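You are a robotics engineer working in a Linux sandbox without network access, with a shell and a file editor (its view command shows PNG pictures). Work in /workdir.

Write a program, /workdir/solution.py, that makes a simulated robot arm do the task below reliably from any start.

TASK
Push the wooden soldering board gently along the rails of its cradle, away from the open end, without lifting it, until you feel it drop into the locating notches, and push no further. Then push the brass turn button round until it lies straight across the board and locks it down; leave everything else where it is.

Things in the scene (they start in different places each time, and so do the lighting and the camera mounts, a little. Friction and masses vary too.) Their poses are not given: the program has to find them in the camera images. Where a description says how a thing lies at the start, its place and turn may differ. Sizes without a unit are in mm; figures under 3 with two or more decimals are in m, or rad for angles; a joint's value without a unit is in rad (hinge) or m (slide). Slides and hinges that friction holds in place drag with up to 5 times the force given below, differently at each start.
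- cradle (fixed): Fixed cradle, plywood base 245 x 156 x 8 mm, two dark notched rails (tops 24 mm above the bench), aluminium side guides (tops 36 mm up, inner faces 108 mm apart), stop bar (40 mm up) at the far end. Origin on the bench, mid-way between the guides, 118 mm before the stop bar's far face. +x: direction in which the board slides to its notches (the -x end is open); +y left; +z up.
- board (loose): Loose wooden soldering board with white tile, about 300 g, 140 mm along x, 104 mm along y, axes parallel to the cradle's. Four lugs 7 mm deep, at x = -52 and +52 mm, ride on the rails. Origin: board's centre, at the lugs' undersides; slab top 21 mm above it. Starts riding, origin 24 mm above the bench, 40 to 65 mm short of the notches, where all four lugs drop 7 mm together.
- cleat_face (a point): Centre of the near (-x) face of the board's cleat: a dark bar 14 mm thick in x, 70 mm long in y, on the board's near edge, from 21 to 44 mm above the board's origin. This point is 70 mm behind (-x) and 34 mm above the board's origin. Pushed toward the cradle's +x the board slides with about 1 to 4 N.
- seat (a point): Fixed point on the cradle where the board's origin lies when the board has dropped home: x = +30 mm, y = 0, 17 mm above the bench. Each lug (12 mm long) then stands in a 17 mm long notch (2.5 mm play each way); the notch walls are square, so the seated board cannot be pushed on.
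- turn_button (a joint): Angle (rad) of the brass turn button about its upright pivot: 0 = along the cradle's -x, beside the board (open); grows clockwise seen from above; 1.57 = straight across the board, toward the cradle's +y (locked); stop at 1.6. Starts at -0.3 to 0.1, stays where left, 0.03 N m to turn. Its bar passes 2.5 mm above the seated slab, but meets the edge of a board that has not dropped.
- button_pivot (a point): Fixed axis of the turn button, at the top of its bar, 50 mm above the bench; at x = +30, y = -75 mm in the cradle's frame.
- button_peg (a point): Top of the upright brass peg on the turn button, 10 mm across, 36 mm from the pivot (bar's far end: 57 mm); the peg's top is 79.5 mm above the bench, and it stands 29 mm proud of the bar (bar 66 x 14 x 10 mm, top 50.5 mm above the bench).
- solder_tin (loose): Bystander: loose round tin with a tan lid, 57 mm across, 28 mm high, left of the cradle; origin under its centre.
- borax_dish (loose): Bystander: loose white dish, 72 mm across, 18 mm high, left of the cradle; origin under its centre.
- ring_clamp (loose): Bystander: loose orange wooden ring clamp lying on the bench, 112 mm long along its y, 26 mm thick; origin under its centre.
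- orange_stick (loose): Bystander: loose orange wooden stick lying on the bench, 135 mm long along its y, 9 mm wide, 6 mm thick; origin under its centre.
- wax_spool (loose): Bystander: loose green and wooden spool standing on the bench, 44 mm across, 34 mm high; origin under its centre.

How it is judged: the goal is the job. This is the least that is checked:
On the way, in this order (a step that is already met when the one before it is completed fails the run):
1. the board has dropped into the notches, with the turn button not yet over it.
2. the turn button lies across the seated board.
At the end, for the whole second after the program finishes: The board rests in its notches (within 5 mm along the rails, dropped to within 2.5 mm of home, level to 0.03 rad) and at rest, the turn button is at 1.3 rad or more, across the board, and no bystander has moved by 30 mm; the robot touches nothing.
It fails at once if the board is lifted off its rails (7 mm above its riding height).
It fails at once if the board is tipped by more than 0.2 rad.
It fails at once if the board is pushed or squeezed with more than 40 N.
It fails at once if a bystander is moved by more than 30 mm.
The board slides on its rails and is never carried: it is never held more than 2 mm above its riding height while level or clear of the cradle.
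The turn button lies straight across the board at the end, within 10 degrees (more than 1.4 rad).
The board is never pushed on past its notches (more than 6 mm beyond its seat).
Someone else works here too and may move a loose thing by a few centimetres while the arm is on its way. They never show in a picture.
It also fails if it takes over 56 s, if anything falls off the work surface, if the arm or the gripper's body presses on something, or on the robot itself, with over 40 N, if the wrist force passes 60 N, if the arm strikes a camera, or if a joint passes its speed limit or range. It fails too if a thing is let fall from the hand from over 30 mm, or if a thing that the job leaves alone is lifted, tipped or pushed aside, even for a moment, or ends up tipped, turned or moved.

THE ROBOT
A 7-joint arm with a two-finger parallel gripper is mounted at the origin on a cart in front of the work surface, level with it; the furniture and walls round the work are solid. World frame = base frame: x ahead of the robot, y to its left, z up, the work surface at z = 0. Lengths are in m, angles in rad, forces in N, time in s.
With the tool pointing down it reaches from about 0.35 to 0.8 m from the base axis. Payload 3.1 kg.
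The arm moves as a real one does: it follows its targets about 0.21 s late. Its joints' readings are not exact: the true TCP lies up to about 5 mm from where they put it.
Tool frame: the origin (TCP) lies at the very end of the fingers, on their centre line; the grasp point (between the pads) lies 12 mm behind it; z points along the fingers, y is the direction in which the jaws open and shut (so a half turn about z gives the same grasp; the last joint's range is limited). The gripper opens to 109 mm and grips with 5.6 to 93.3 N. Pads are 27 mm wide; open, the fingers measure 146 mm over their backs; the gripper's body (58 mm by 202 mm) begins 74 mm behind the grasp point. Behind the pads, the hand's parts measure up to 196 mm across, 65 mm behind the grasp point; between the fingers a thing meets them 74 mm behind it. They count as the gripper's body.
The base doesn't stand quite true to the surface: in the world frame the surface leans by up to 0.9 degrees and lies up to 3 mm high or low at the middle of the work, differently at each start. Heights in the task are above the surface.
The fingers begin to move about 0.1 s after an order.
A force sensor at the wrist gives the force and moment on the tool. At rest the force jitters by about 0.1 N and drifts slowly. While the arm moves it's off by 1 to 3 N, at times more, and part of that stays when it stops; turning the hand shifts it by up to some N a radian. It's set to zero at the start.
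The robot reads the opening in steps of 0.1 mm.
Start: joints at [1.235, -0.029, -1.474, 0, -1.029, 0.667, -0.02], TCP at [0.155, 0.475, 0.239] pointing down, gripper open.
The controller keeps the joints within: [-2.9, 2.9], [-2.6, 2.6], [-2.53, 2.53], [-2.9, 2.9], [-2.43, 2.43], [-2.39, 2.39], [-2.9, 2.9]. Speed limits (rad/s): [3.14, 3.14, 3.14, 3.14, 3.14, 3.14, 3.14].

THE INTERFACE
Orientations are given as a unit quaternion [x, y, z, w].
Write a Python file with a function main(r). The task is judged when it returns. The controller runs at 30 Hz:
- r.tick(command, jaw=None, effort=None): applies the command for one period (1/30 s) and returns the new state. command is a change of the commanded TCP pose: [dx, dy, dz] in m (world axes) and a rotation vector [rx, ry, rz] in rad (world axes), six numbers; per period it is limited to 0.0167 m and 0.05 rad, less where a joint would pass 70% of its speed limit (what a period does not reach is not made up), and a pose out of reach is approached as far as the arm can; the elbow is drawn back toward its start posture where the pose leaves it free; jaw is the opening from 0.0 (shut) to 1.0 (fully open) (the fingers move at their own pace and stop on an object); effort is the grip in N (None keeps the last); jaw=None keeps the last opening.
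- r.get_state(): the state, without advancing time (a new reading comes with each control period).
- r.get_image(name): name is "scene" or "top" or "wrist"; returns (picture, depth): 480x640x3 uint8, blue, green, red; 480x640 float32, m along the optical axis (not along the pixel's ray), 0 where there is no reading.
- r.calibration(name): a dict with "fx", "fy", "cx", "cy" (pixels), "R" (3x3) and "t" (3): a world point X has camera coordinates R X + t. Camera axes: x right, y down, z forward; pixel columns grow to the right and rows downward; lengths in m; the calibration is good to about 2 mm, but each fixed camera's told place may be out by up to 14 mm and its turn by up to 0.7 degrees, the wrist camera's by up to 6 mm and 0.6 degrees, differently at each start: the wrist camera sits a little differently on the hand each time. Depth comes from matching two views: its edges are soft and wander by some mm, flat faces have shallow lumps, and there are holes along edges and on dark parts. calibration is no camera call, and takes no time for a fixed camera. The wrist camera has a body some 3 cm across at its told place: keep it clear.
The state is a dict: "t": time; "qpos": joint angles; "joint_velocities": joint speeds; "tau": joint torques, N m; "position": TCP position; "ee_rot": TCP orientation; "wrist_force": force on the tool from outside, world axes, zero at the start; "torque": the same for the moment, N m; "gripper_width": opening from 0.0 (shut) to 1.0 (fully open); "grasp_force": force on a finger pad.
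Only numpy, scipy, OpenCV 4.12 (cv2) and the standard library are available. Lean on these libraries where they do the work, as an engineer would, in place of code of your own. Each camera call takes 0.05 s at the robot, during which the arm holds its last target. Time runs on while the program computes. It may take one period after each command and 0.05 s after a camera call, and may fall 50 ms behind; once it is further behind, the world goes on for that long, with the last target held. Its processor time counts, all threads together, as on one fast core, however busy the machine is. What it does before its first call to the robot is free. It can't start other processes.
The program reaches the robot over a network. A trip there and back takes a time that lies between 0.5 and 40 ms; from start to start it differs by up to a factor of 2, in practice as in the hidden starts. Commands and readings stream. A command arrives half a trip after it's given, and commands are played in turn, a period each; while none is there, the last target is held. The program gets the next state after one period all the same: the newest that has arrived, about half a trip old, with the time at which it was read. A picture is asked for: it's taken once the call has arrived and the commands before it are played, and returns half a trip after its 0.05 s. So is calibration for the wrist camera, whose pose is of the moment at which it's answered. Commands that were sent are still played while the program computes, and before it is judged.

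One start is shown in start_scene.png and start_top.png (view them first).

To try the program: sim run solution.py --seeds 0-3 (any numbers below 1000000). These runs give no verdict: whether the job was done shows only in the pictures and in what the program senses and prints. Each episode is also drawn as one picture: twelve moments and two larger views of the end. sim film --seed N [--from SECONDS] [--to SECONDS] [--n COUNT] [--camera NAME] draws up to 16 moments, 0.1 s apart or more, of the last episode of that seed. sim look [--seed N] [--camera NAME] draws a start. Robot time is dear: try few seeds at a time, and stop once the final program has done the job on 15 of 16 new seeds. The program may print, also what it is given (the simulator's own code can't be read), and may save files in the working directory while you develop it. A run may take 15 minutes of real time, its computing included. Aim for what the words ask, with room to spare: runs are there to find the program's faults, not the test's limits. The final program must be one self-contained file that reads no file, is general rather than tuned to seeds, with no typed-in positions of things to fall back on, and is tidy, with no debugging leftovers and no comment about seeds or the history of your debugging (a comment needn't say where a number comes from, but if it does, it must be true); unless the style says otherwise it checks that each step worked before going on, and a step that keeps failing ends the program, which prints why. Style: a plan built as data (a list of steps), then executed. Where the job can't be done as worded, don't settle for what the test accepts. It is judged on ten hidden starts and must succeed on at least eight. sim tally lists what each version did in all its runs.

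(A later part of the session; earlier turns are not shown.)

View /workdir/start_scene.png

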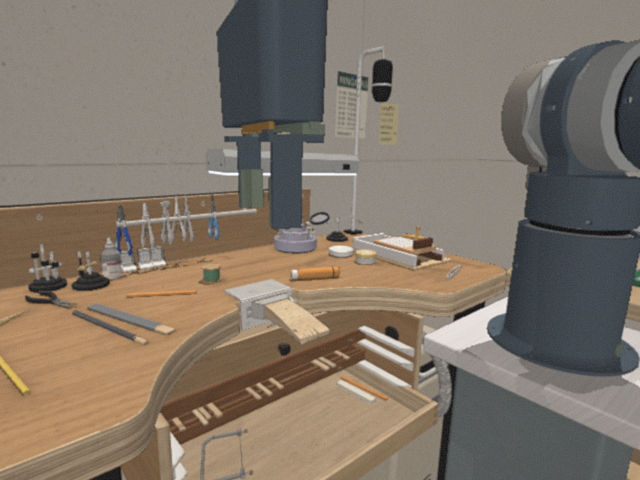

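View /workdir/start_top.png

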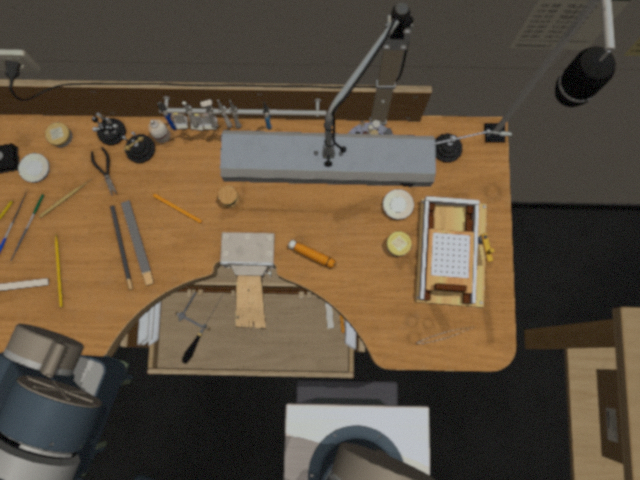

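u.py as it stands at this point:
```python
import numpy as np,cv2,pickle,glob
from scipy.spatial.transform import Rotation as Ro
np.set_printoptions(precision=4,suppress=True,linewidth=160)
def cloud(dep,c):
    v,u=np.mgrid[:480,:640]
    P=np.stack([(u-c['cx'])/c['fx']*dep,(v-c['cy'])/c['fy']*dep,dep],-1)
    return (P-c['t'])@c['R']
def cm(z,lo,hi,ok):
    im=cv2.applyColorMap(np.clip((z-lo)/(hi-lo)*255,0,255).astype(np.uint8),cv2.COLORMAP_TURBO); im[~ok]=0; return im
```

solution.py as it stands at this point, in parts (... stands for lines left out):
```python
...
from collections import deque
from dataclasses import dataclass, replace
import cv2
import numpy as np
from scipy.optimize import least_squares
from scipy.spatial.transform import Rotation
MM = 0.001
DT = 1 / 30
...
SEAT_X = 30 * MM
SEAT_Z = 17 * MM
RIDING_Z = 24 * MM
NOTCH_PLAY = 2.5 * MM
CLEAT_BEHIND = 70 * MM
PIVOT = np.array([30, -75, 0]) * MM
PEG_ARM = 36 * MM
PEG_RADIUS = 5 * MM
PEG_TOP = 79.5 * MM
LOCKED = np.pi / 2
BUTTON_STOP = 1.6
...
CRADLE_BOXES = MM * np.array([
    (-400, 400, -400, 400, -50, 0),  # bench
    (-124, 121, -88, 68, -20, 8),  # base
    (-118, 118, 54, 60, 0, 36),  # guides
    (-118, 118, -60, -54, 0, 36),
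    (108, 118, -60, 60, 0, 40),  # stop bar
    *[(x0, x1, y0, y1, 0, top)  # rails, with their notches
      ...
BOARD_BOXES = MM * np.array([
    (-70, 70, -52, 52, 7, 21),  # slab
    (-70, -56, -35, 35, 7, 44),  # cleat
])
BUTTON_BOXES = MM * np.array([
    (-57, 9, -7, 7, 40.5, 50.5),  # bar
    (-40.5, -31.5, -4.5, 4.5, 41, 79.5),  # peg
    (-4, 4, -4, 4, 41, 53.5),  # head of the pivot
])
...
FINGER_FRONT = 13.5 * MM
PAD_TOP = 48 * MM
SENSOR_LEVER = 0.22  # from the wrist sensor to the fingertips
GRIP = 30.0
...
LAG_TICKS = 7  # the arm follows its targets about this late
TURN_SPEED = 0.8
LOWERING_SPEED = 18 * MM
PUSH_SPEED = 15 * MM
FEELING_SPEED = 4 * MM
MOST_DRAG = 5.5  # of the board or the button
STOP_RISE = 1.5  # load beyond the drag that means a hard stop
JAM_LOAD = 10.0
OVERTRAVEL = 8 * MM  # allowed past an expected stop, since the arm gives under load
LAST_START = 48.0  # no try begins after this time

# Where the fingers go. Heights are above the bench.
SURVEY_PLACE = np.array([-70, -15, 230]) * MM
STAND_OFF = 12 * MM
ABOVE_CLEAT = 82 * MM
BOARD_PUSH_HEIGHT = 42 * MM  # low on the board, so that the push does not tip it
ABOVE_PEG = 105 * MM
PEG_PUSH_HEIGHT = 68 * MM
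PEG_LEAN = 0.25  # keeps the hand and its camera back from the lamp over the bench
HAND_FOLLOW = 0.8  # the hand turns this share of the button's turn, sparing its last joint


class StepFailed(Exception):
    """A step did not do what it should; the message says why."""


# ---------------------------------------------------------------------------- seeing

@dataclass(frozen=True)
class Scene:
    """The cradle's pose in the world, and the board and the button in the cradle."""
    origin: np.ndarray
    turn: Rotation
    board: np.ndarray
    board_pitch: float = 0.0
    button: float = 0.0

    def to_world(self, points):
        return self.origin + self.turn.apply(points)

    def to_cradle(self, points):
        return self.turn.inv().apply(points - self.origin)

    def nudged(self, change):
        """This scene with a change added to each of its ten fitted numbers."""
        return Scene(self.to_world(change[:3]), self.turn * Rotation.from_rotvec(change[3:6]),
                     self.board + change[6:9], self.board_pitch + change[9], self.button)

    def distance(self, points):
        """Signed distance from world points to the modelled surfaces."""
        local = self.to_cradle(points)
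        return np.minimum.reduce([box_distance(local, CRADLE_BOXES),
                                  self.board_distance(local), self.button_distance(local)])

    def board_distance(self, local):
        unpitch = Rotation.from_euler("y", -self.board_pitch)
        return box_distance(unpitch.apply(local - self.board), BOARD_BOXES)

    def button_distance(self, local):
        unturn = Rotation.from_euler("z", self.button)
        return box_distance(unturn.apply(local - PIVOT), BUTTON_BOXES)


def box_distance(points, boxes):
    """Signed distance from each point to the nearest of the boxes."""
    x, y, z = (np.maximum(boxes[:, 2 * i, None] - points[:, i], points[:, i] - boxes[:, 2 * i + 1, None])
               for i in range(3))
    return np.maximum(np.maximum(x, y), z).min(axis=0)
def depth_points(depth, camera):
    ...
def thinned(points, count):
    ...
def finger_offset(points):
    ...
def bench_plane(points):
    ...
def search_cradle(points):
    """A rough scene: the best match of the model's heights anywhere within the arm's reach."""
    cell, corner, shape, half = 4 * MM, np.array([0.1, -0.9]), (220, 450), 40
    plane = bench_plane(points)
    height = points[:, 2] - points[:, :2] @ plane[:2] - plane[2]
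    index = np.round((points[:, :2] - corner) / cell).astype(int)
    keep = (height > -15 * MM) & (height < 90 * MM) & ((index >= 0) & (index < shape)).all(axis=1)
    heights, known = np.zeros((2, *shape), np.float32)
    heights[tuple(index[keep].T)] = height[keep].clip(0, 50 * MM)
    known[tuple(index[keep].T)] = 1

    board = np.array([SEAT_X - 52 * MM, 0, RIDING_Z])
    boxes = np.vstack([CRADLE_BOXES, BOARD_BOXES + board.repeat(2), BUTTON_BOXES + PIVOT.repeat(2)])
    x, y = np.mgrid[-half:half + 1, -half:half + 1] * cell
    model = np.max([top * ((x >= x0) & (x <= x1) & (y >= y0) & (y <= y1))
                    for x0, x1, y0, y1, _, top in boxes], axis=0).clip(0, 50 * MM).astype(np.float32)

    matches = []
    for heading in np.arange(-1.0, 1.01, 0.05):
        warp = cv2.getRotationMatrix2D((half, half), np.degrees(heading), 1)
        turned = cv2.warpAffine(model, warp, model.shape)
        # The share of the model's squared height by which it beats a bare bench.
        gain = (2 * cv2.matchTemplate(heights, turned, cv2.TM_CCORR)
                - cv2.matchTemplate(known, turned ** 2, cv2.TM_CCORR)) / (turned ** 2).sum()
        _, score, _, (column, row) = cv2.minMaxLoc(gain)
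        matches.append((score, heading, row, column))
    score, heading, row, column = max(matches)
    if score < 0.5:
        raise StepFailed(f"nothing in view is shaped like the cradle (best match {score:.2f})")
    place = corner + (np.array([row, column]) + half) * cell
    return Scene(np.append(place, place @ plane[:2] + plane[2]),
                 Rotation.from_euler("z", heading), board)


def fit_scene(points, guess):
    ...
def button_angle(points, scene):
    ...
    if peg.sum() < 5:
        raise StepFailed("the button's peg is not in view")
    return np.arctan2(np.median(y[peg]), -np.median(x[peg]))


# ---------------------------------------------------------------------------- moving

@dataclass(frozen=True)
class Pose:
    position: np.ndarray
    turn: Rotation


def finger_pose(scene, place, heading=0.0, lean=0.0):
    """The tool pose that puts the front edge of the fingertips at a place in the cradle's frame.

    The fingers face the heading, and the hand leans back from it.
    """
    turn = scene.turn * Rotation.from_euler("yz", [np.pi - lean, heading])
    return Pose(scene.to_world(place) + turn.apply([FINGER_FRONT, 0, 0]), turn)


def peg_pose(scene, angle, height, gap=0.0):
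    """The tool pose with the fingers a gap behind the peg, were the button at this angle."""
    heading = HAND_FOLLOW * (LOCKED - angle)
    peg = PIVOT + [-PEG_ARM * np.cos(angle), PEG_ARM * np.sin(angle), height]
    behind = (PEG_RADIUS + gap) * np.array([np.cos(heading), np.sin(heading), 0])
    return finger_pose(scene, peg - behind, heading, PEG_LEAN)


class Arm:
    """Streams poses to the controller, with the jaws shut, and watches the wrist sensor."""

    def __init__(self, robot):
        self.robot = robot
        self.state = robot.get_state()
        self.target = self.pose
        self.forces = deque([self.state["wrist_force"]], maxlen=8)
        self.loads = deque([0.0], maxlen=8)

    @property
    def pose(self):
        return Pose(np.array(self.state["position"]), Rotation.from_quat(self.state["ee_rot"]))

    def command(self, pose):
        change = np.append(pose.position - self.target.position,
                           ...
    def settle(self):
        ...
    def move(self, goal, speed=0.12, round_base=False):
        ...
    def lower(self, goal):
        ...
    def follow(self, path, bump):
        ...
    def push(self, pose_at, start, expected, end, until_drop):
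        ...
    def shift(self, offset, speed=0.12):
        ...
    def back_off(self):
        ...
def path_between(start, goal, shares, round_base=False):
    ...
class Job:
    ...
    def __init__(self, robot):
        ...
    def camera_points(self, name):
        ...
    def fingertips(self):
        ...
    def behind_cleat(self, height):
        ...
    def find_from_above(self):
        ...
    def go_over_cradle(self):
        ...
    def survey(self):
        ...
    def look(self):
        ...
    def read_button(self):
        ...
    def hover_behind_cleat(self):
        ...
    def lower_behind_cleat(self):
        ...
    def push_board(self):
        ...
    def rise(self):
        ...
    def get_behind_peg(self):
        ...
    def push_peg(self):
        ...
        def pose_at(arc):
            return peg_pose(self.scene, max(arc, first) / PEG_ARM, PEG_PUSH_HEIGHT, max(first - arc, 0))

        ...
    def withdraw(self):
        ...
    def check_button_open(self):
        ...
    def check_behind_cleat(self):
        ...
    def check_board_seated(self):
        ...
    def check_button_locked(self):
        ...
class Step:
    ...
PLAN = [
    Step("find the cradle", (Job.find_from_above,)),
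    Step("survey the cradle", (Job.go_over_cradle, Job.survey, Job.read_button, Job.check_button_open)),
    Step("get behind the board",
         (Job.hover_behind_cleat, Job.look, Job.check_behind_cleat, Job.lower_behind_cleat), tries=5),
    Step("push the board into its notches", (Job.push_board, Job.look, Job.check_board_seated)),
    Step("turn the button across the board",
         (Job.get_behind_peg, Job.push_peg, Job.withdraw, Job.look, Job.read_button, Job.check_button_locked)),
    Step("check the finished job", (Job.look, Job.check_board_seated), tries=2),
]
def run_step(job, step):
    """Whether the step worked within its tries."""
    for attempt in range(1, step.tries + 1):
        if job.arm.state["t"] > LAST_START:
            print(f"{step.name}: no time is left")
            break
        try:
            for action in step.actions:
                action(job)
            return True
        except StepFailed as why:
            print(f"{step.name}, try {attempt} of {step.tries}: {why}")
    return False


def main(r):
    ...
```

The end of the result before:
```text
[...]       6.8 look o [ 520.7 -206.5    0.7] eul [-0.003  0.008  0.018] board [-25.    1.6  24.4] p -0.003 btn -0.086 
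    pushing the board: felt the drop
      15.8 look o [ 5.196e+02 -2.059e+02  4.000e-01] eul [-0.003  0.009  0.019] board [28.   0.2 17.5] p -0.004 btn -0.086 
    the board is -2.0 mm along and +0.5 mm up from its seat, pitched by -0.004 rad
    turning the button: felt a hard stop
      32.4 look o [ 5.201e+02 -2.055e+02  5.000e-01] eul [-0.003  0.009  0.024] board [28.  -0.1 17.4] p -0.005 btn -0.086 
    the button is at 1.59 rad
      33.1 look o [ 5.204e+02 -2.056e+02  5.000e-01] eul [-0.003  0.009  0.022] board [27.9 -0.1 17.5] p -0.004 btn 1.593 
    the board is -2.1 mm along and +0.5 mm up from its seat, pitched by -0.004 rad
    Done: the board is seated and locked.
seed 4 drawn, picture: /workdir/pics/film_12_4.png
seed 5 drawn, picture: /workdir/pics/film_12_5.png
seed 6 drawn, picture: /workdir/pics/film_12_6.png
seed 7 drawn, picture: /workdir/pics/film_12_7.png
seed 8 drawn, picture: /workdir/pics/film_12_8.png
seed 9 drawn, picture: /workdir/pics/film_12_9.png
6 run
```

```bash
cd /workdir; cat > a5.py <<'E'
from u import *
import sys
from solution import *
from scipy.spatial import cKDTree
for f in sorted(glob.glob('data/d_*')):
  log,im,scs=pickle.load(open(f,'rb'))
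  if 'push_peg' not in scs: continue
  o,q=scs['push_peg'];R=Ro.from_quat(q).inv();o0=scs['go_over_cradle'][0]
  P=depth_points(im[0][1][1],im[0][3])+(o-o0)
  L=P[(P[:,2]>.2)&(P[:,2]<.33)&(P[:,0]>.5)&(P[:,0]<.72)&(P[:,1]>-.17)&(P[:,1]<.35)]
  L=np.vstack([L-[0,0,d] for d in(0,.02,.04,.05)])[::3]
  B=np.array([(-.029,.029,-.101,.101,-.2,-.086),(-.098,-.062,-.026,.01,-.195,-.16),(-.04,.04,-.04,.04,-.45,-.2)])
  best=(9,)
  for t,c,s in log[::5]:
    H=Ro.from_quat(s['ee_rot']);Q=H.inv().apply(L-s['position'])
    for k in range(3): best=min(best,(round(box_distance(Q,B[k:k+1]).min()*1000),t,k))
  qq=np.array([s['qpos'] for t,c,s in log])
  print(o.round(3),'lamp',L[:,0].min().round(3),L[:,1].min().round(3),best,'q',abs(qq).max(0).round(2))
  if len(sys.argv)>1 and any(abs(o[1]*1000+float(y))<2 for y in sys.argv[1:]):
    rows=[(t,c,s) for t,c,s in log if t=='push_peg']
    for i,(t,c,s) in enumerate(rows):
      H=Ro.from_quat(s['ee_rot']);p=R.apply(s['position']+H.apply([-FINGER_FRONT-.005,0,0])-o)-PIVOT
      if i%12==0 or (i>len(rows)-130 and i%4==0): print(round(s['t'],2),round(np.arctan2(p[1],-p[0]),3),round(np.hypot(*p[:2])*1000,1),round(p[2]*1000,1),H.inv().apply(s['wrist_force']).round(2),(H.inv().apply(s['torque'])/.22).round(2))
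E
python3 a5.py 99.2 188.8
```

View /workdir/pics/film_12_8.png

```text
[ 0.556 -0.184  0.003] lamp 0.598 -0.126 (9,) q [1.24 0.61 1.8  0.25 1.03 0.81 2.13]
[ 0.529 -0.244 -0.004] lamp 0.581 -0.127 (9,) q [1.23 0.65 1.81 0.27 1.03 0.84 2.23]
[ 0.516 -0.175  0.001] lamp 0.583 -0.128 (9,) q [1.24 0.42 1.9  0.25 1.07 0.68 2.02]
[ 0.497 -0.189 -0.005] lamp 0.591 -0.13 (9,) q [1.24 0.3  1.98 0.27 1.09 0.67 1.9 ]
21.82 -0.259 41.5 69.4 [-0.03 -0.63 -0.15] [0.21 2.04 0.06]
22.23 -0.184 39.7 68.3 [ 0.07 -0.6   0.13] [0.16 2.02 0.05]
22.62 -0.051 36.8 69.1 [ 0.65 -0.19 -0.56] [0.14 2.05 0.06]
23.02 0.086 35.7 69.3 [ 2.94 -1.24 -0.05] [0.96 4.93 0.2 ]
23.43 0.23 35.9 69.3 [ 4.67 -1.96  0.57] [0.87 6.83 0.16]
23.82 0.403 36.5 69.3 [ 5.15 -1.06  1.41] [0.67 6.99 0.27]
24.23 0.593 37.3 69.3 [5.36 0.02 1.21] [0.25 7.07 0.13]
24.62 0.754 38.0 69.3 [ 4.23 -1.28  1.75] [1.06 6.68 0.16]
25.02 0.908 38.6 69.2 [ 3.8  -1.55  0.23] [0.93 6.39 0.09]
25.43 1.057 39.1 69.0 [ 3.72 -0.37  0.04] [0.72 6.27 0.08]
25.82 1.201 39.4 68.8 [ 3.77 -0.57 -1.28] [ 0.11  6.13 -0.  ]
25.96 1.249 39.5 68.7 [ 3.72 -0.52 -1.35] [-0.22  6.08 -0.06]
26.09 1.296 39.6 68.6 [ 4.3   0.11 -2.34] [-0.34  6.04 -0.01]
26.23 1.336 39.7 68.7 [ 3.87  1.01 -1.98] [-1.11  6.33  0.  ]
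26.36 1.364 39.6 68.5 [ 3.88  2.73 -2.78] [-2.74  6.35 -0.2 ]
26.49 1.378 39.6 68.4 [ 3.7   3.04 -2.76] [-3.02  6.38 -0.22]
26.62 1.391 39.6 68.4 [ 4.04  3.   -2.93] [-3.09  6.45 -0.19]
26.76 1.404 39.6 68.4 [ 3.95  2.91 -3.42] [-3.3   6.4  -0.21]
26.89 1.417 39.6 68.4 [ 3.99  3.43 -3.97] [-3.45  6.44 -0.26]
27.02 1.43 39.6 68.4 [ 3.57  3.3  -3.07] [-3.52  6.39 -0.29]
27.16 1.443 39.6 68.3 [ 3.62  2.98 -3.73] [-3.7   6.39 -0.27]
27.29 1.455 39.6 68.3 [ 4.01  3.45 -3.83] [-3.8   6.47 -0.18]
27.43 1.468 39.6 68.3 [ 4.24  3.68 -3.37] [-3.96  6.52 -0.26]
27.56 1.48 39.6 68.3 [ 3.92  3.73 -3.86] [-4.06  6.48 -0.28]
27.69 1.492 39.7 68.3 [ 3.75  3.32 -3.78] [-4.05  6.61 -0.27]
27.82 1.504 39.7 68.3 [ 4.27  3.76 -3.1 ] [-4.2   6.66 -0.23]
27.96 1.515 39.7 68.3 [ 3.81  4.2  -3.37] [-4.23  6.63 -0.32]
28.09 1.526 39.7 68.4 [ 4.39  3.83 -3.4 ] [-4.29  6.72 -0.31]
28.23 1.536 39.7 68.4 [ 4.04  4.25 -3.23] [-4.37  6.72 -0.31]
28.36 1.549 39.7 68.2 [ 3.89  4.35 -3.89] [-4.61  6.55 -0.31]
28.49 1.562 39.7 68.2 [ 4.5   4.56 -3.76] [-4.66  6.57 -0.32]
28.62 1.575 39.7 68.2 [ 4.53  4.29 -3.9 ] [-4.93  6.71 -0.36]
28.76 1.589 39.7 68.2 [ 4.88  4.41 -4.03] [-5.04  6.66 -0.39]
28.89 1.602 39.7 68.2 [ 4.54  4.5  -3.87] [-5.29  6.76 -0.34]
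29.02 1.616 39.7 68.2 [ 4.61  5.2  -3.61] [-5.58  6.83 -0.38]
29.16 1.63 39.7 68.2 [ 4.8   5.22 -3.74] [-5.79  6.84 -0.37]
29.29 1.644 39.7 68.2 [ 4.46  5.75 -3.9 ] [-6.02  6.76 -0.47]
29.43 1.66 39.7 68.2 [ 4.72  5.47 -3.63] [-6.27  6.92 -0.43]
29.56 1.675 39.7 68.2 [ 4.33  5.89 -3.9 ] [-6.39  6.97 -0.45]
29.69 1.68 39.6 68.2 [ 4.44  5.61 -3.07] [-6.16  6.8  -0.36]
29.82 1.662 38.5 68.5 [1.57 0.54 0.58] [-1.13  3.67 -0.15]
29.96 1.637 37.6 70.7 [-2.16 -0.01  0.07] [ 0.24  1.28 -0.22]
30.09 1.554 37.7 70.2 [-0.71  0.4  -0.31] [ 0.15  1.65 -0.2 ]
[ 0.52  -0.206  0.   ] lamp 0.587 -0.128 (9,) q [1.24 0.5  1.87 0.25 1.03 0.73 2.11]
[ 0.513 -0.099 -0.001] lamp 0.584 -0.126 (7, 'push_peg', 1) q [1.24 0.37 1.96 0.25 1.09 0.67 2.1 ]
20.63 -0.484 41.9 69.5 [-0.05 -0.48  0.43] [0.01 1.83 0.03]
21.03 -0.429 40.1 68.4 [ 0.27 -0.    0.52] [0.09 1.87 0.01]
21.43 -0.283 37.0 69.2 [-0.15 -0.42  0.56] [0.01 1.88 0.01]
21.83 -0.159 35.5 69.2 [ 4.66 -0.37  1.7 ] [0.39 6.94 0.1 ]
22.23 0.036 36.2 69.3 [5.05 0.39 1.42] [0.53 6.74 0.05]
22.63 0.176 36.5 69.4 [ 4.1  -0.79  2.95] [0.97 6.71 0.11]
23.03 0.345 37.0 69.4 [ 4.5  -0.25  3.45] [0.7  6.81 0.08]
23.43 0.518 37.5 69.4 [4.96 0.68 2.3 ] [0.46 6.96 0.04]
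23.83 0.695 38.2 69.5 [ 4.99 -0.8   3.37] [0.55 6.79 0.06]
24.23 0.85 38.7 69.5 [3.89 0.51 2.55] [1.15 6.41 0.11]
24.63 1.0 39.1 69.4 [4.21 0.87 1.72] [1.05 6.27 0.08]
25.03 1.146 39.4 69.2 [3.31 1.17 1.11] [0.82 6.08 0.  ]
25.3 1.24 39.6 69.1 [ 3.98  1.43 -0.66] [ 0.47  5.96 -0.03]
25.43 1.287 39.6 69.0 [ 4.01  1.46 -0.31] [ 0.21  5.9  -0.02]
25.57 1.33 39.8 69.0 [ 4.62  1.06 -0.31] [0.31 5.84 0.04]
25.7 1.367 39.4 68.8 [ 4.69  4.85 -2.62] [-3.15  6.46 -0.19]
25.83 1.388 39.4 68.7 [ 5.24  4.84 -3.14] [-3.41  6.27 -0.22]
25.97 1.404 39.4 68.6 [ 4.94  5.4  -3.78] [-3.65  6.2  -0.26]
26.1 1.416 39.4 68.6 [ 5.24  5.6  -3.56] [-3.65  6.24 -0.2 ]
26.23 1.43 39.4 68.6 [ 5.09  5.8  -3.33] [-3.76  6.24 -0.27]
26.37 1.443 39.4 68.6 [ 4.52  5.8  -3.13] [-3.89  6.21 -0.27]
26.5 1.456 39.4 68.5 [ 4.43  6.37 -3.45] [-3.96  6.22 -0.27]
26.63 1.47 39.4 68.5 [ 4.99  5.75 -3.08] [-4.03  6.26 -0.28]
26.77 1.483 39.5 68.5 [ 5.51  6.2  -3.76] [-4.18  6.25 -0.3 ]
26.9 1.496 39.5 68.5 [ 5.53  6.65 -3.7 ] [-4.26  6.25 -0.29]
27.03 1.51 39.4 68.5 [ 5.41  6.15 -3.69] [-4.38  6.26 -0.28]
27.17 1.523 39.5 68.5 [ 5.18  6.42 -3.61] [-4.47  6.3  -0.29]
27.3 1.535 39.5 68.5 [ 5.    6.7  -2.72] [-4.59  6.41 -0.3 ]
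27.43 1.548 39.5 68.5 [ 5.6   6.91 -3.03] [-4.64  6.44 -0.29]
27.57 1.559 39.5 68.6 [ 5.6   6.47 -2.97] [-4.71  6.55 -0.29]
27.7 1.571 39.5 68.6 [ 5.8   6.52 -2.86] [-4.73  6.63 -0.29]
27.83 1.581 39.5 68.6 [ 5.51  6.84 -2.29] [-4.74  6.74 -0.31]
27.97 1.592 39.5 68.6 [ 6.    6.59 -2.76] [-4.8   6.7  -0.32]
28.1 1.606 39.5 68.5 [ 5.95  6.25 -3.31] [-4.83  6.5  -0.31]
28.23 1.619 39.4 68.4 [ 6.12  6.72 -3.86] [-5.    6.33 -0.3 ]
28.37 1.633 39.4 68.4 [ 5.82  6.83 -3.32] [-4.98  6.39 -0.3 ]
28.5 1.646 39.4 68.4 [ 5.78  7.23 -3.47] [-5.27  6.43 -0.34]
28.63 1.66 39.4 68.4 [ 5.81  7.35 -3.78] [-5.27  6.44 -0.32]
28.77 1.665 39.4 68.3 [ 6.79  7.25 -4.96] [-5.35  7.35 -0.37]
28.9 1.669 39.4 68.2 [ 7.4   6.88 -6.43] [-5.13  8.37 -0.32]
29.03 1.669 39.3 68.2 [ 7.36  7.06 -6.72] [-5.09  8.53 -0.31]
29.17 1.657 39.1 68.6 [ 4.06  5.97 -0.73] [-3.64  4.98 -0.28]
29.3 1.631 37.6 70.4 [0.9  2.82 0.31] [ 0.01  1.74 -0.09]
29.43 1.56 37.5 70.4 [1.47 2.29 0.07] [ 0.01  1.94 -0.13]
```

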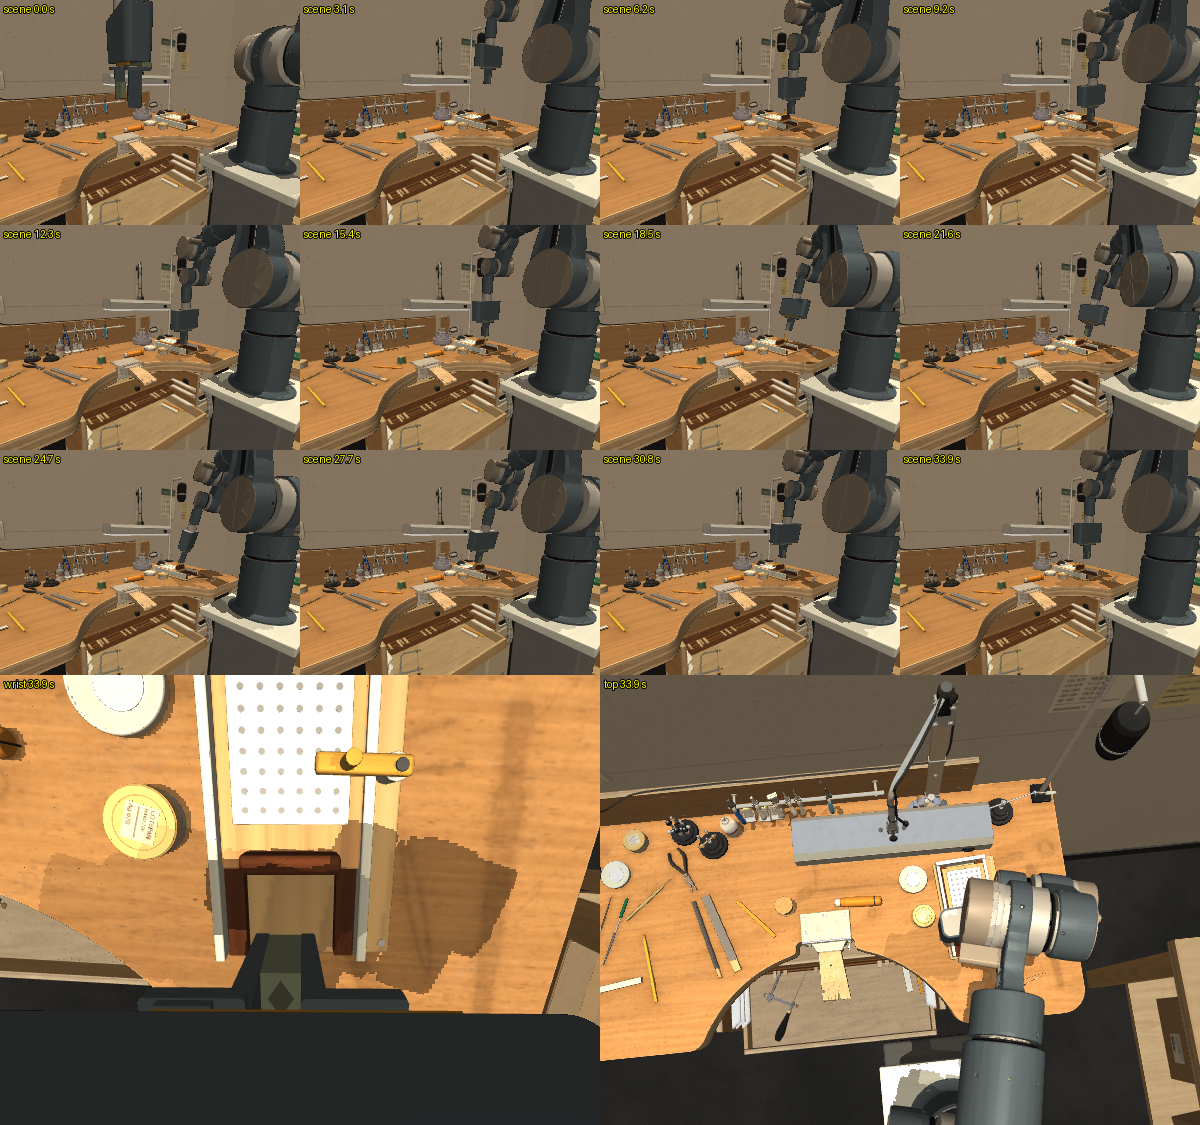

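```bash
cd /workdir; python3 - <<'E'
s=open('solution.py').read()
def rep(a,b):
    global s
    assert s.count(a)==1,a
    s=s.replace(a,b)
rep('''PEG_PUSH_HEIGHT = 68 * MM
PEG_LEAN = 0.25  # keeps the hand and its camera back from the lamp over the bench
HAND_FOLLOW = 0.8  # the hand turns this share of the button's turn, sparing its last joint
''','''PEG_PUSH_HEIGHT = 70 * MM
PEG_OFF_CENTRE = 3 * MM  # toward the pivot, which keeps the fingers wide of the cleat
HAND_AHEAD = 0.25  # the hand turns with the button, this far ahead, sparing its last joint

# The hand leans (rotation vectors in the cradle's frame) to keep itself and its camera clear
# of the lamp over the bench: a little back at the board, back and to the right at the peg.
BOARD_LEAN = (0, -0.06, 0)
PEG_LEAN = (0.17, -0.25, 0)
''')
a=s.index("def finger_pose"); b=s.index("class Arm:")
s=s[:a]+'''def finger_pose(scene, place, heading=0.0, lean=BOARD_LEAN):
    """The tool pose with the fingertips' front edge at a place in the cradle, facing a heading."""
    turn = scene.turn * Rotation.from_rotvec(lean) * Rotation.from_euler("yz", [np.pi, heading])
    return Pose(scene.to_world(place) + turn.apply([FINGER_FRONT, 0, 0]), turn)


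def peg_pose(scene, angle, height, gap):
    """The tool pose with the fingers a gap behind the peg, were the button at this angle."""
    heading = LOCKED - angle - HAND_AHEAD
    peg = PIVOT + [-PEG_ARM * np.cos(angle), PEG_ARM * np.sin(angle), height]
    behind = Rotation.from_euler("z", heading).apply([PEG_RADIUS + gap, PEG_OFF_CENTRE, 0])
    return finger_pose(scene, peg - behind, heading, PEG_LEAN)


'''+s[b:]
rep("return peg_pose(self.scene, max(arc, first) / PEG_ARM, PEG_PUSH_HEIGHT, max(first - arc, 0))",
"""on_arc = np.clip(arc, first, stop)  # before and after the arc the fingers go straight
            return peg_pose(self.scene, on_arc / PEG_ARM, PEG_PUSH_HEIGHT, on_arc - arc)""")
rep("OVERTRAVEL = 8 * MM ","OVERTRAVEL = 12 * MM ")
rep("LAST_START = 48.0  # no try begins after this time\n","TIME_LIMIT = 55.0\n")
a=s.index("@dataclass(frozen=True)\nclass Step:"); b=s.index("        try:\n            for action")
s=s[:a]+'''@dataclass(frozen=True)
class Step:
    """Actions and checks, run in order; if one of them fails, the step starts again."""
    name: str
    actions: tuple
    tries: int
    seconds: float  # a try is begun only with this much time left


PLAN = [
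    Step("find the cradle",
         (Job.find_from_above,), tries=3, seconds=1),
    Step("survey the cradle",
         (Job.go_over_cradle, Job.survey, Job.read_button, Job.check_button_open), tries=3, seconds=6),
    Step("get behind the board",
         (Job.hover_behind_cleat, Job.look, Job.check_behind_cleat, Job.lower_behind_cleat),
         tries=5, seconds=6),
    Step("push the board into its notches",
         (Job.push_board, Job.look, Job.check_board_seated), tries=3, seconds=12),
    Step("turn the button across the board",
         (Job.get_behind_peg, Job.push_peg, Job.withdraw, Job.look, Job.read_button, Job.check_button_locked),
         tries=3, seconds=15),
    Step("confirm that the board is still seated",
         (Job.look, Job.check_board_seated), tries=2, seconds=1),
]


def run_step(job, step):
    """Whether the step worked within its tries."""
    for attempt in range(1, step.tries + 1):
        if job.arm.state["t"] + step.seconds > TIME_LIMIT:
            print(f"{step.name}: too little time is left")
            break
'''+s[b:]
open('solution.py','w').write(s)
E
cat > a6.py <<'E'
from u import *
from solution import *
def grid(b,n=12): return np.stack(np.meshgrid(*[np.linspace(b[2*i],b[2*i+1],n) for i in range(3)]),-1).reshape(-1,3)
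body=grid((-.029,.029,-.101,.101,-.2,-.086));cam=grid((-.096,-.066,-.023,.007,-.191,-.161),3);fing=grid((-.0135,.0135,-.0175,.0175,-.03,0))
for yaw in(-.25,0,.25):
  sc=Scene(np.zeros(3),Ro.from_euler('z',yaw),np.array([.0325,0,.017]))
  lamp=np.array([[.042,.15,-.03,.4,.235,.29]])
  sets={'board':[finger_pose(sc,[-.0375,0,.042])],'rise':[finger_pose(sc,[-.05,0,.105])],'peg':[peg_pose(sc,a,.07,0) for a in np.linspace(-.3,1.6,40)],'pegup':[peg_pose(sc,1.6,.105,.008)]}
  sets['go']=path_between(sets['rise'][0],peg_pose(sc,.1,.105,.012),np.linspace(0,1,20))
  sets['away']=path_between(sets['pegup'][0],finger_pose(sc,[-.064,0,.105]),np.linspace(0,1,20))
  print(yaw,{k:[round(min(box_distance(p.position+p.turn.apply(G),lamp).min() for p in v)*1000) for G in(body,cam)] for k,v in sets.items()})
print('finger-cleat',min(sc.board_distance(sc.to_cradle(p.position+p.turn.apply(fing))).min() for p in sets['peg']),'lowest',min((p.position+p.turn.apply(fing))[:,2].min() for p in sets['peg']))
E
python3 a6.py; sed -i 's/best=(9,)/best=(999,)/' a5.py
cat solution.py dev_tail.py > dev.py; mkdir -p old; mv data/d_* old; sim run dev.py --seeds 8,5 | grep -v read_button; python3 a5.py 99.5 188.8
```

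```text
-0.25 {'board': [47, 8], 'rise': [55, 18], 'peg': [7, 19], 'pegup': [4, 49], 'go': [55, 18], 'away': [4, 18]}
0 {'board': [72, 9], 'rise': [82, 19], 'peg': [11, 10], 'pegup': [11, 44], 'go': [48, 15], 'away': [11, 8]}
0.25 {'board': [55, 4], 'rise': [60, 14], 'peg': [17, 1], 'pegup': [19, 35], 'go': [39, 11], 'away': [19, 0]}
finger-cleat 0.0031625007713881464 lowest 0.06042051634936689
seed 8: ran (33.93 s, 0.83 s of it while the program computed)
  peaks (forces smoothed over 0.04 s; joint_speed as a share of its limit): {'wrist_N': 10.85, 'joint_speed': 0.52}
  printed:
      0.0 find_from_above o [ 520.  -108.     9.1] eul [0.   0.   0.05] board [-22.   0.  24.] p 0.000 btn 0.000 
      3.9 survey o [ 512.7 -100.    -1.3] eul [-0.002  0.012  0.053] board [-13.3   0.3  24.4] p -0.003 btn 0.000 [3.2 0.4 1.3]
      6.3 look o [ 514.1 -100.2   -1.1] eul [-0.002  0.012  0.046] board [-14.7   0.9  24.4] p -0.002 btn -0.213 
    pushing the board: felt the drop
      14.6 look o [513.  -99.1  -0.8] eul [-0.002  0.012  0.048] board [27.5 -0.2 17.4] p -0.003 btn -0.213 
    the board is -2.5 mm along and +0.4 mm up from its seat, pitched by -0.003 rad
    turning the button: felt a hard stop
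      31.7 look o [512.1 -99.1  -1. ] eul [-0.003  0.012  0.052] board [28.1 -0.8 17.5] p -0.004 btn -0.213 
    the button is at 1.60 rad
      32.4 look o [513.3 -99.4  -1. ] eul [-0.002  0.012  0.052] board [26.9  0.2 17.4] p -0.003 btn 1.604 
    the board is -3.1 mm along and +0.4 mm up from its seat, pitched by -0.003 rad
    Done: the board is seated and locked.
seed 5: ran (34.83 s, 0.81 s of it while the program computed)
  peaks (forces smoothed over 0.04 s; joint_speed as a share of its limit): {'wrist_N': 10.19, 'joint_speed': 0.53}
  printed:
      0.0 find_from_above o [ 496.  -192.    -7.1] eul [ 0.   0.  -0.2] board [-22.   0.  24.] p 0.000 btn 0.000 
      4.2 survey o [ 498.1 -188.6   -4. ] eul [ 0.016  0.007 -0.187] board [-26.9   0.5  24.2] p -0.002 btn 0.000 [-2.7 -2.8  4.5]
      6.5 look o [ 498.2 -189.7   -4.6] eul [ 0.016  0.008 -0.186] board [-27.1   0.5  24.3] p -0.003 btn 0.015 
    pushing the board: felt the drop
      15.9 look o [ 497.4 -188.8   -4.6] eul [ 0.015  0.008 -0.185] board [28.2  0.5 17.4] p -0.004 btn 0.015 
    the board is -1.8 mm along and +0.4 mm up from its seat, pitched by -0.004 rad
    turning the button: felt a hard stop
      32.7 look o [ 498.2 -188.6   -4.5] eul [ 0.015  0.008 -0.184] board [27.1  0.3 17.4] p -0.004 btn 0.015 
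    the button is at 1.57 rad
      33.3 look o [ 499.2 -189.1   -4.4] eul [ 0.016  0.007 -0.185] board [27.3 -0.2 17.3] p -0.004 btn 1.565 
    the board is -2.7 mm along and +0.3 mm up from its seat, pitched by -0.004 rad
    Done: the board is seated and locked.
seed 5 drawn, picture: /workdir/pics/film_14_5.png
seed 8 drawn, picture: /workdir/pics/film_14_8.png
2 run
[ 0.497 -0.189 -0.005] lamp 0.591 -0.13 (52, 'withdraw', 0) q [1.24 0.27 2.05 0.31 1.1  0.67 2.05]
21.85 -0.312 38.4 71.3 [ 0.2  -0.17  0.05] [-1.36  1.88  0.03]
22.25 -0.246 36.8 70.3 [-0.05 -0.06 -0.36] [-1.42  1.86 -0.01]
22.65 -0.077 33.7 71.2 [ 0.23 -0.17 -0.41] [-1.35  1.92  0.03]
23.05 0.052 32.9 71.2 [ 3.6  -0.59  0.26] [-0.98  5.31  0.14]
23.45 0.199 33.0 71.3 [ 4.61 -0.75 -0.88] [-0.84  6.78 -0.  ]
23.85 0.376 33.5 71.2 [ 4.56  0.21 -1.06] [-0.64  6.78  0.08]
24.25 0.547 33.9 71.2 [ 3.86  0.19 -2.23] [-0.33  6.65  0.04]
24.65 0.714 34.4 71.1 [ 3.39 -0.34 -2.05] [-0.04  6.45  0.01]
25.05 0.876 34.8 70.9 [ 3.42  0.28 -2.44] [ 0.24  6.12 -0.1 ]
25.45 1.027 35.3 70.7 [ 2.37 -1.55 -2.47] [1.77 5.21 0.02]
25.85 1.176 35.7 70.5 [ 2.68 -0.33 -2.41] [ 1.72  5.47 -0.09]
26.25 1.322 36.0 70.3 [ 3.74  0.56 -3.23] [ 0.64  5.6  -0.18]
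26.38 1.352 36.0 70.2 [ 3.67  1.68 -3.19] [-0.76  6.23 -0.37]
26.52 1.369 36.1 70.2 [ 3.92  1.94 -3.05] [-0.6   6.29 -0.31]
26.65 1.384 36.1 70.1 [ 3.86  2.01 -2.93] [-0.58  6.31 -0.29]
26.78 1.396 36.2 70.1 [ 4.68  1.64 -3.27] [-0.55  6.35 -0.25]
26.92 1.409 36.2 70.1 [ 4.03  2.36 -3.36] [-0.76  6.34 -0.31]
27.05 1.422 36.2 70.0 [ 3.31  1.59 -2.64] [-0.78  6.25 -0.35]
27.18 1.436 36.2 70.0 [ 3.91  2.1  -3.4 ] [-0.7   6.32 -0.3 ]
27.32 1.448 36.3 70.0 [ 4.35  2.19 -3.36] [-0.72  6.38 -0.27]
27.45 1.461 36.3 69.9 [ 3.84  2.21 -3.03] [-0.89  6.37 -0.34]
27.58 1.475 36.3 69.9 [ 3.98  2.02 -3.32] [-0.97  6.37 -0.33]
27.72 1.486 36.4 69.9 [ 4.45  2.12 -3.25] [-1.08  6.5  -0.3 ]
27.85 1.497 36.5 69.9 [ 4.39  2.64 -3.34] [-1.82  6.68 -0.34]
27.98 1.508 36.5 69.9 [ 4.45  3.58 -3.93] [-2.37  6.82 -0.4 ]
28.12 1.519 36.5 69.8 [ 4.83  3.85 -3.96] [-2.83  6.94 -0.42]
28.25 1.528 36.5 69.7 [ 4.79  3.83 -3.23] [-2.67  6.96 -0.49]
28.38 1.539 36.5 69.7 [ 4.69  4.28 -3.56] [-3.41  7.17 -0.49]
28.52 1.551 36.6 69.7 [ 5.13  4.83 -4.04] [-3.81  7.25 -0.54]
28.65 1.561 36.7 69.6 [ 5.5   5.3  -4.11] [-4.41  7.4  -0.52]
28.78 1.574 36.5 69.5 [ 5.52  4.9  -3.68] [-4.21  7.46 -0.51]
28.92 1.585 36.6 69.5 [ 5.29  5.4  -3.51] [-4.6   7.59 -0.5 ]
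29.05 1.596 36.7 69.5 [ 5.48  5.95 -3.36] [-5.15  7.65 -0.52]
29.18 1.608 36.7 69.4 [ 5.58  6.09 -3.52] [-5.29  7.61 -0.53]
29.32 1.621 36.5 69.3 [ 5.32  6.19 -2.98] [-5.14  7.64 -0.59]
29.45 1.634 36.4 69.3 [ 5.3   5.74 -2.51] [-4.99  7.66 -0.58]
29.58 1.646 36.3 69.2 [ 5.26  5.66 -2.17] [-4.4   7.56 -0.52]
29.72 1.664 36.0 69.0 [ 5.24  4.66 -1.37] [-3.85  7.48 -0.46]
29.85 1.666 36.1 69.0 [ 6.21  4.37 -3.13] [-3.56  8.39 -0.42]
29.98 1.667 36.1 68.9 [ 6.38  4.39 -3.84] [-3.47  8.61 -0.49]
30.12 1.662 36.0 69.1 [3.37 4.   0.05] [-2.3   5.69 -0.37]
30.25 1.643 34.0 70.4 [-0.64  0.27  0.18] [ 1.73  1.65 -0.22]
30.38 1.589 33.2 71.8 [-0.98 -0.25 -0.36] [ 1.89  0.94 -0.24]
[ 0.513 -0.099 -0.001] lamp 0.584 -0.125 (26, 'push_peg', 1) q [1.24 0.26 2.03 0.3  1.1  0.67 2.32]
20.84 -0.537 38.3 71.1 [-0.03 -0.34  0.34] [-1.77  1.28  0.03]
21.24 -0.479 36.8 70.4 [ 0.42 -0.75  0.46] [-1.72  1.4   0.03]
21.64 -0.306 33.8 70.9 [0.22 0.06 0.82] [-1.76  1.36  0.02]
22.04 -0.217 32.5 71.2 [ 4.91 -0.88  1.99] [-1.28  6.15  0.  ]
22.44 -0.041 32.8 71.3 [ 3.85 -0.49  0.67] [-1.48  6.44 -0.04]
22.84 0.139 33.1 71.3 [5.28 0.62 0.22] [-1.46  6.62 -0.05]
23.24 0.315 33.4 71.4 [ 4.44  1.39 -1.25] [-1.22  6.68 -0.08]
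23.64 0.488 33.8 71.4 [ 4.28  1.44 -0.91] [-0.87  6.6  -0.12]
24.04 0.656 34.1 71.3 [ 4.71  1.32 -0.71] [-0.5   6.54 -0.1 ]
24.44 0.821 34.5 71.1 [ 3.85  1.94 -0.66] [-0.    6.35 -0.1 ]
24.84 0.98 34.8 71.0 [ 4.62  1.46 -2.25] [ 0.91  5.92 -0.12]
25.24 1.127 35.2 70.9 [ 3.6   1.09 -0.15] [ 2.29  5.56 -0.07]
25.38 1.178 35.3 70.8 [ 3.54  0.56 -0.59] [ 2.24  5.48 -0.04]
25.51 1.229 35.4 70.7 [4.55 2.04 0.3 ] [ 2.14  5.44 -0.06]
25.64 1.28 35.5 70.6 [ 3.99  1.62 -1.09] [ 1.88  5.5  -0.04]
25.77 1.324 35.6 70.5 [ 4.87  1.77 -0.87] [ 1.59  5.51 -0.07]
25.91 1.359 35.5 70.4 [ 5.58  3.96 -1.67] [-0.31  6.43 -0.24]
26.04 1.384 35.5 70.4 [ 5.74  4.7  -1.87] [-1.24  6.69 -0.22]
26.18 1.401 35.6 70.4 [ 6.18  4.92 -2.16] [-1.44  6.77 -0.29]
26.31 1.416 35.6 70.3 [ 5.92  4.71 -1.8 ] [-1.41  6.76 -0.32]
26.44 1.431 35.7 70.3 [ 5.76  4.95 -1.78] [-1.38  6.76 -0.29]
26.57 1.446 35.7 70.3 [ 6.67  5.1  -1.58] [-1.32  6.74 -0.27]
26.71 1.46 35.7 70.3 [ 6.04  5.15 -1.74] [-1.31  6.72 -0.27]
26.84 1.474 35.7 70.3 [ 6.2   4.9  -1.33] [-1.27  6.78 -0.29]
26.98 1.489 35.8 70.3 [ 6.54  4.47 -1.78] [-1.26  6.75 -0.27]
27.11 1.501 35.8 70.2 [ 5.93  4.62 -1.94] [-1.35  6.78 -0.27]
27.24 1.515 35.8 70.2 [ 6.52  5.26 -1.4 ] [-1.49  6.8  -0.32]
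27.38 1.527 35.8 70.2 [ 6.3   5.37 -1.52] [-1.89  6.9  -0.39]
27.51 1.538 35.9 70.2 [ 6.57  6.09 -1.89] [-2.39  7.03 -0.35]
27.64 1.549 35.9 70.1 [ 6.71  6.27 -1.95] [-2.71  7.09 -0.34]
27.77 1.56 36.0 70.1 [ 6.98  6.84 -2.23] [-3.08  7.22 -0.38]
27.91 1.572 36.0 70.1 [ 6.87  6.89 -2.48] [-3.6   7.28 -0.4 ]
28.04 1.584 36.0 70.1 [ 7.23  7.3  -2.17] [-3.75  7.34 -0.44]
28.18 1.596 36.0 70.0 [ 7.21  7.6  -2.6 ] [-4.28  7.4  -0.45]
28.31 1.609 36.1 70.0 [ 7.19  7.81 -2.27] [-4.53  7.48 -0.45]
28.44 1.621 36.1 70.0 [ 7.39  7.78 -1.66] [-4.35  7.53 -0.39]
28.57 1.635 36.0 69.8 [ 7.11  7.94 -1.52] [-4.66  7.46 -0.48]
28.71 1.647 36.0 69.8 [ 7.47  8.58 -1.76] [-5.12  7.54 -0.52]
28.84 1.651 36.1 69.8 [ 8.29  8.24 -3.22] [-4.86  8.34 -0.47]
28.98 1.653 36.1 69.7 [ 9.06  7.97 -4.65] [-4.66  9.2  -0.48]
29.11 1.652 36.1 69.8 [ 8.2   7.86 -3.82] [-4.57  8.39 -0.46]
29.24 1.636 35.1 70.1 [3.31 3.45 1.34] [-0.    3.61 -0.18]
29.38 1.591 33.1 71.8 [1.31 1.85 0.35] [ 1.75  1.33 -0.1 ]
29.51 1.501 34.0 71.5 [1.74 1.42 0.75] [ 1.68  1.52 -0.1 ]
```

```bash
cd /workdir; cat > a7.py <<'E'
from u import *
from solution import *
import solution as S
for f in sorted(glob.glob('old/d_*')+glob.glob('data/d_*')):
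  log,im,scs=pickle.load(open(f,'rb'))
  n,(rgb,dep),s,c=im[1];H=Ro.from_quat(s['ee_rot'])
  P=depth_points(dep,c);off=finger_offset(H.inv().apply(P-s['position']))
  cam=H.inv().apply(-c['R'].T@c['t']-s['position'])-off;Rc=H.inv().as_matrix()@c['R'].T
  def px(p): q=Rc.T@(p-cam);return q[0]/q[2]*c['fx']+c['cx'],q[1]/q[2]*c['fy']+c['cy']
  zs=np.arange(-.056,.012,.0002);uv=np.array([px(np.array([-.0135,.006,z])) for z in zs],np.float32)
  col=cv2.remap(rgb.astype(np.float32),uv[None,:,0],uv[None,:,1],1)[0];g=np.linalg.norm(col[6:]-col[:-6],axis=1);z=zs[3:-3]
  a=z<-.04;b=z>-.012
  sc=fit_scene(P-H.apply(off),search_cradle(P-H.apply(off)));ag=[]
  for n,(rgb,dep),s,c in im[1:]:
    H=Ro.from_quat(s['ee_rot']);P=depth_points(dep,c)-H.apply(off);sc=fit_scene(P,sc);l=sc.to_cradle(P)
    near=(abs(l-np.array([-15,-20,40])*MM)<np.array([155,105,50])*MM).all(1)
    x,y,zz=(l-PIVOT).T
    ag.append((round(float(np.mean(abs(sc.distance(P[near]))<.0025)),2),int(((abs(zz-PEG_TOP)<.004)&(abs(np.hypot(x,y)-.036)<.009)).sum())))
  print((off*1000).round(1),'padtop',round(z[a][g[a].argmax()]*1000,1),'tip',round(z[b][g[b].argmax()]*1000,1),ag)
E
python3 a7.py; sed 's/    if score < 0.5:/    print(round(score,2),end=" ")\n    if score < 0.5:/' solution.py > /tmp/s2.py; python3 -c "
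import sys;sys.path.insert(0,'/tmp')
from u import *
from s2 import *
for f in sorted(glob.glob('old/d_*')):
  log,im,scs=pickle.load(open(f,'rb'))
  for k in(0,1): search_cradle(depth_points(im[k][1][1],im[k][3]))
  P=depth_points(im[0][1][1],im[0][3]);o=scs['go_over_cradle'][0]
  P=P[np.hypot(*(P-o)[:,:2].T)>.14]
  try: search_cradle(P)
  except Exception: pass
  print()
"
```

```text
[-2.7 -2.8  4.5] padtop -48.2 tip -4.4 [(0.99, 41), (1.0, 264), (0.97, 387), (0.98, 195), (0.98, 201)]
[3.2 0.4 1.3] padtop -48.4 tip -4.4 [(0.99, 35), (0.99, 263), (0.95, 439), (0.98, 201), (0.98, 202)]
[ 0.5 -1.3  6.8] padtop -48.6 tip -4.0 [(0.99, 59), (0.99, 329), (0.96, 366), (0.98, 199), (0.98, 187)]
[ 1.7 -0.   0.7] padtop -49.0 tip -5.0 [(0.99, 36), (0.99, 327), (0.95, 429), (0.98, 193), (0.98, 202)]
[ 1.8 -3.3 -1.9] padtop -48.6 tip -4.6 [(0.99, 36), (0.99, 310), (0.96, 475), (0.98, 218), (0.98, 213)]
[-2.7 -2.8  4.5] padtop -48.2 tip -4.4 [(0.99, 46), (1.0, 293), (0.97, 433), (0.98, 216), (0.98, 200)]
[ 1.2 -3.9  0.8] padtop -53.6 tip 2.6 [(0.99, 41), (1.0, 304), (0.96, 427), (0.98, 211), (0.98, 212)]
[3.2 0.4 1.3] padtop -48.4 tip -4.6 [(0.99, 44), (0.99, 303), (0.96, 442), (0.98, 191), (0.98, 194)]
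0.79 0.82 0.09 
0.82 0.86 0.05 
0.84 0.92 0.11 
0.8 0.89 0.05 
0.81 0.92 0.04 
0.8 0.91 0.08
```

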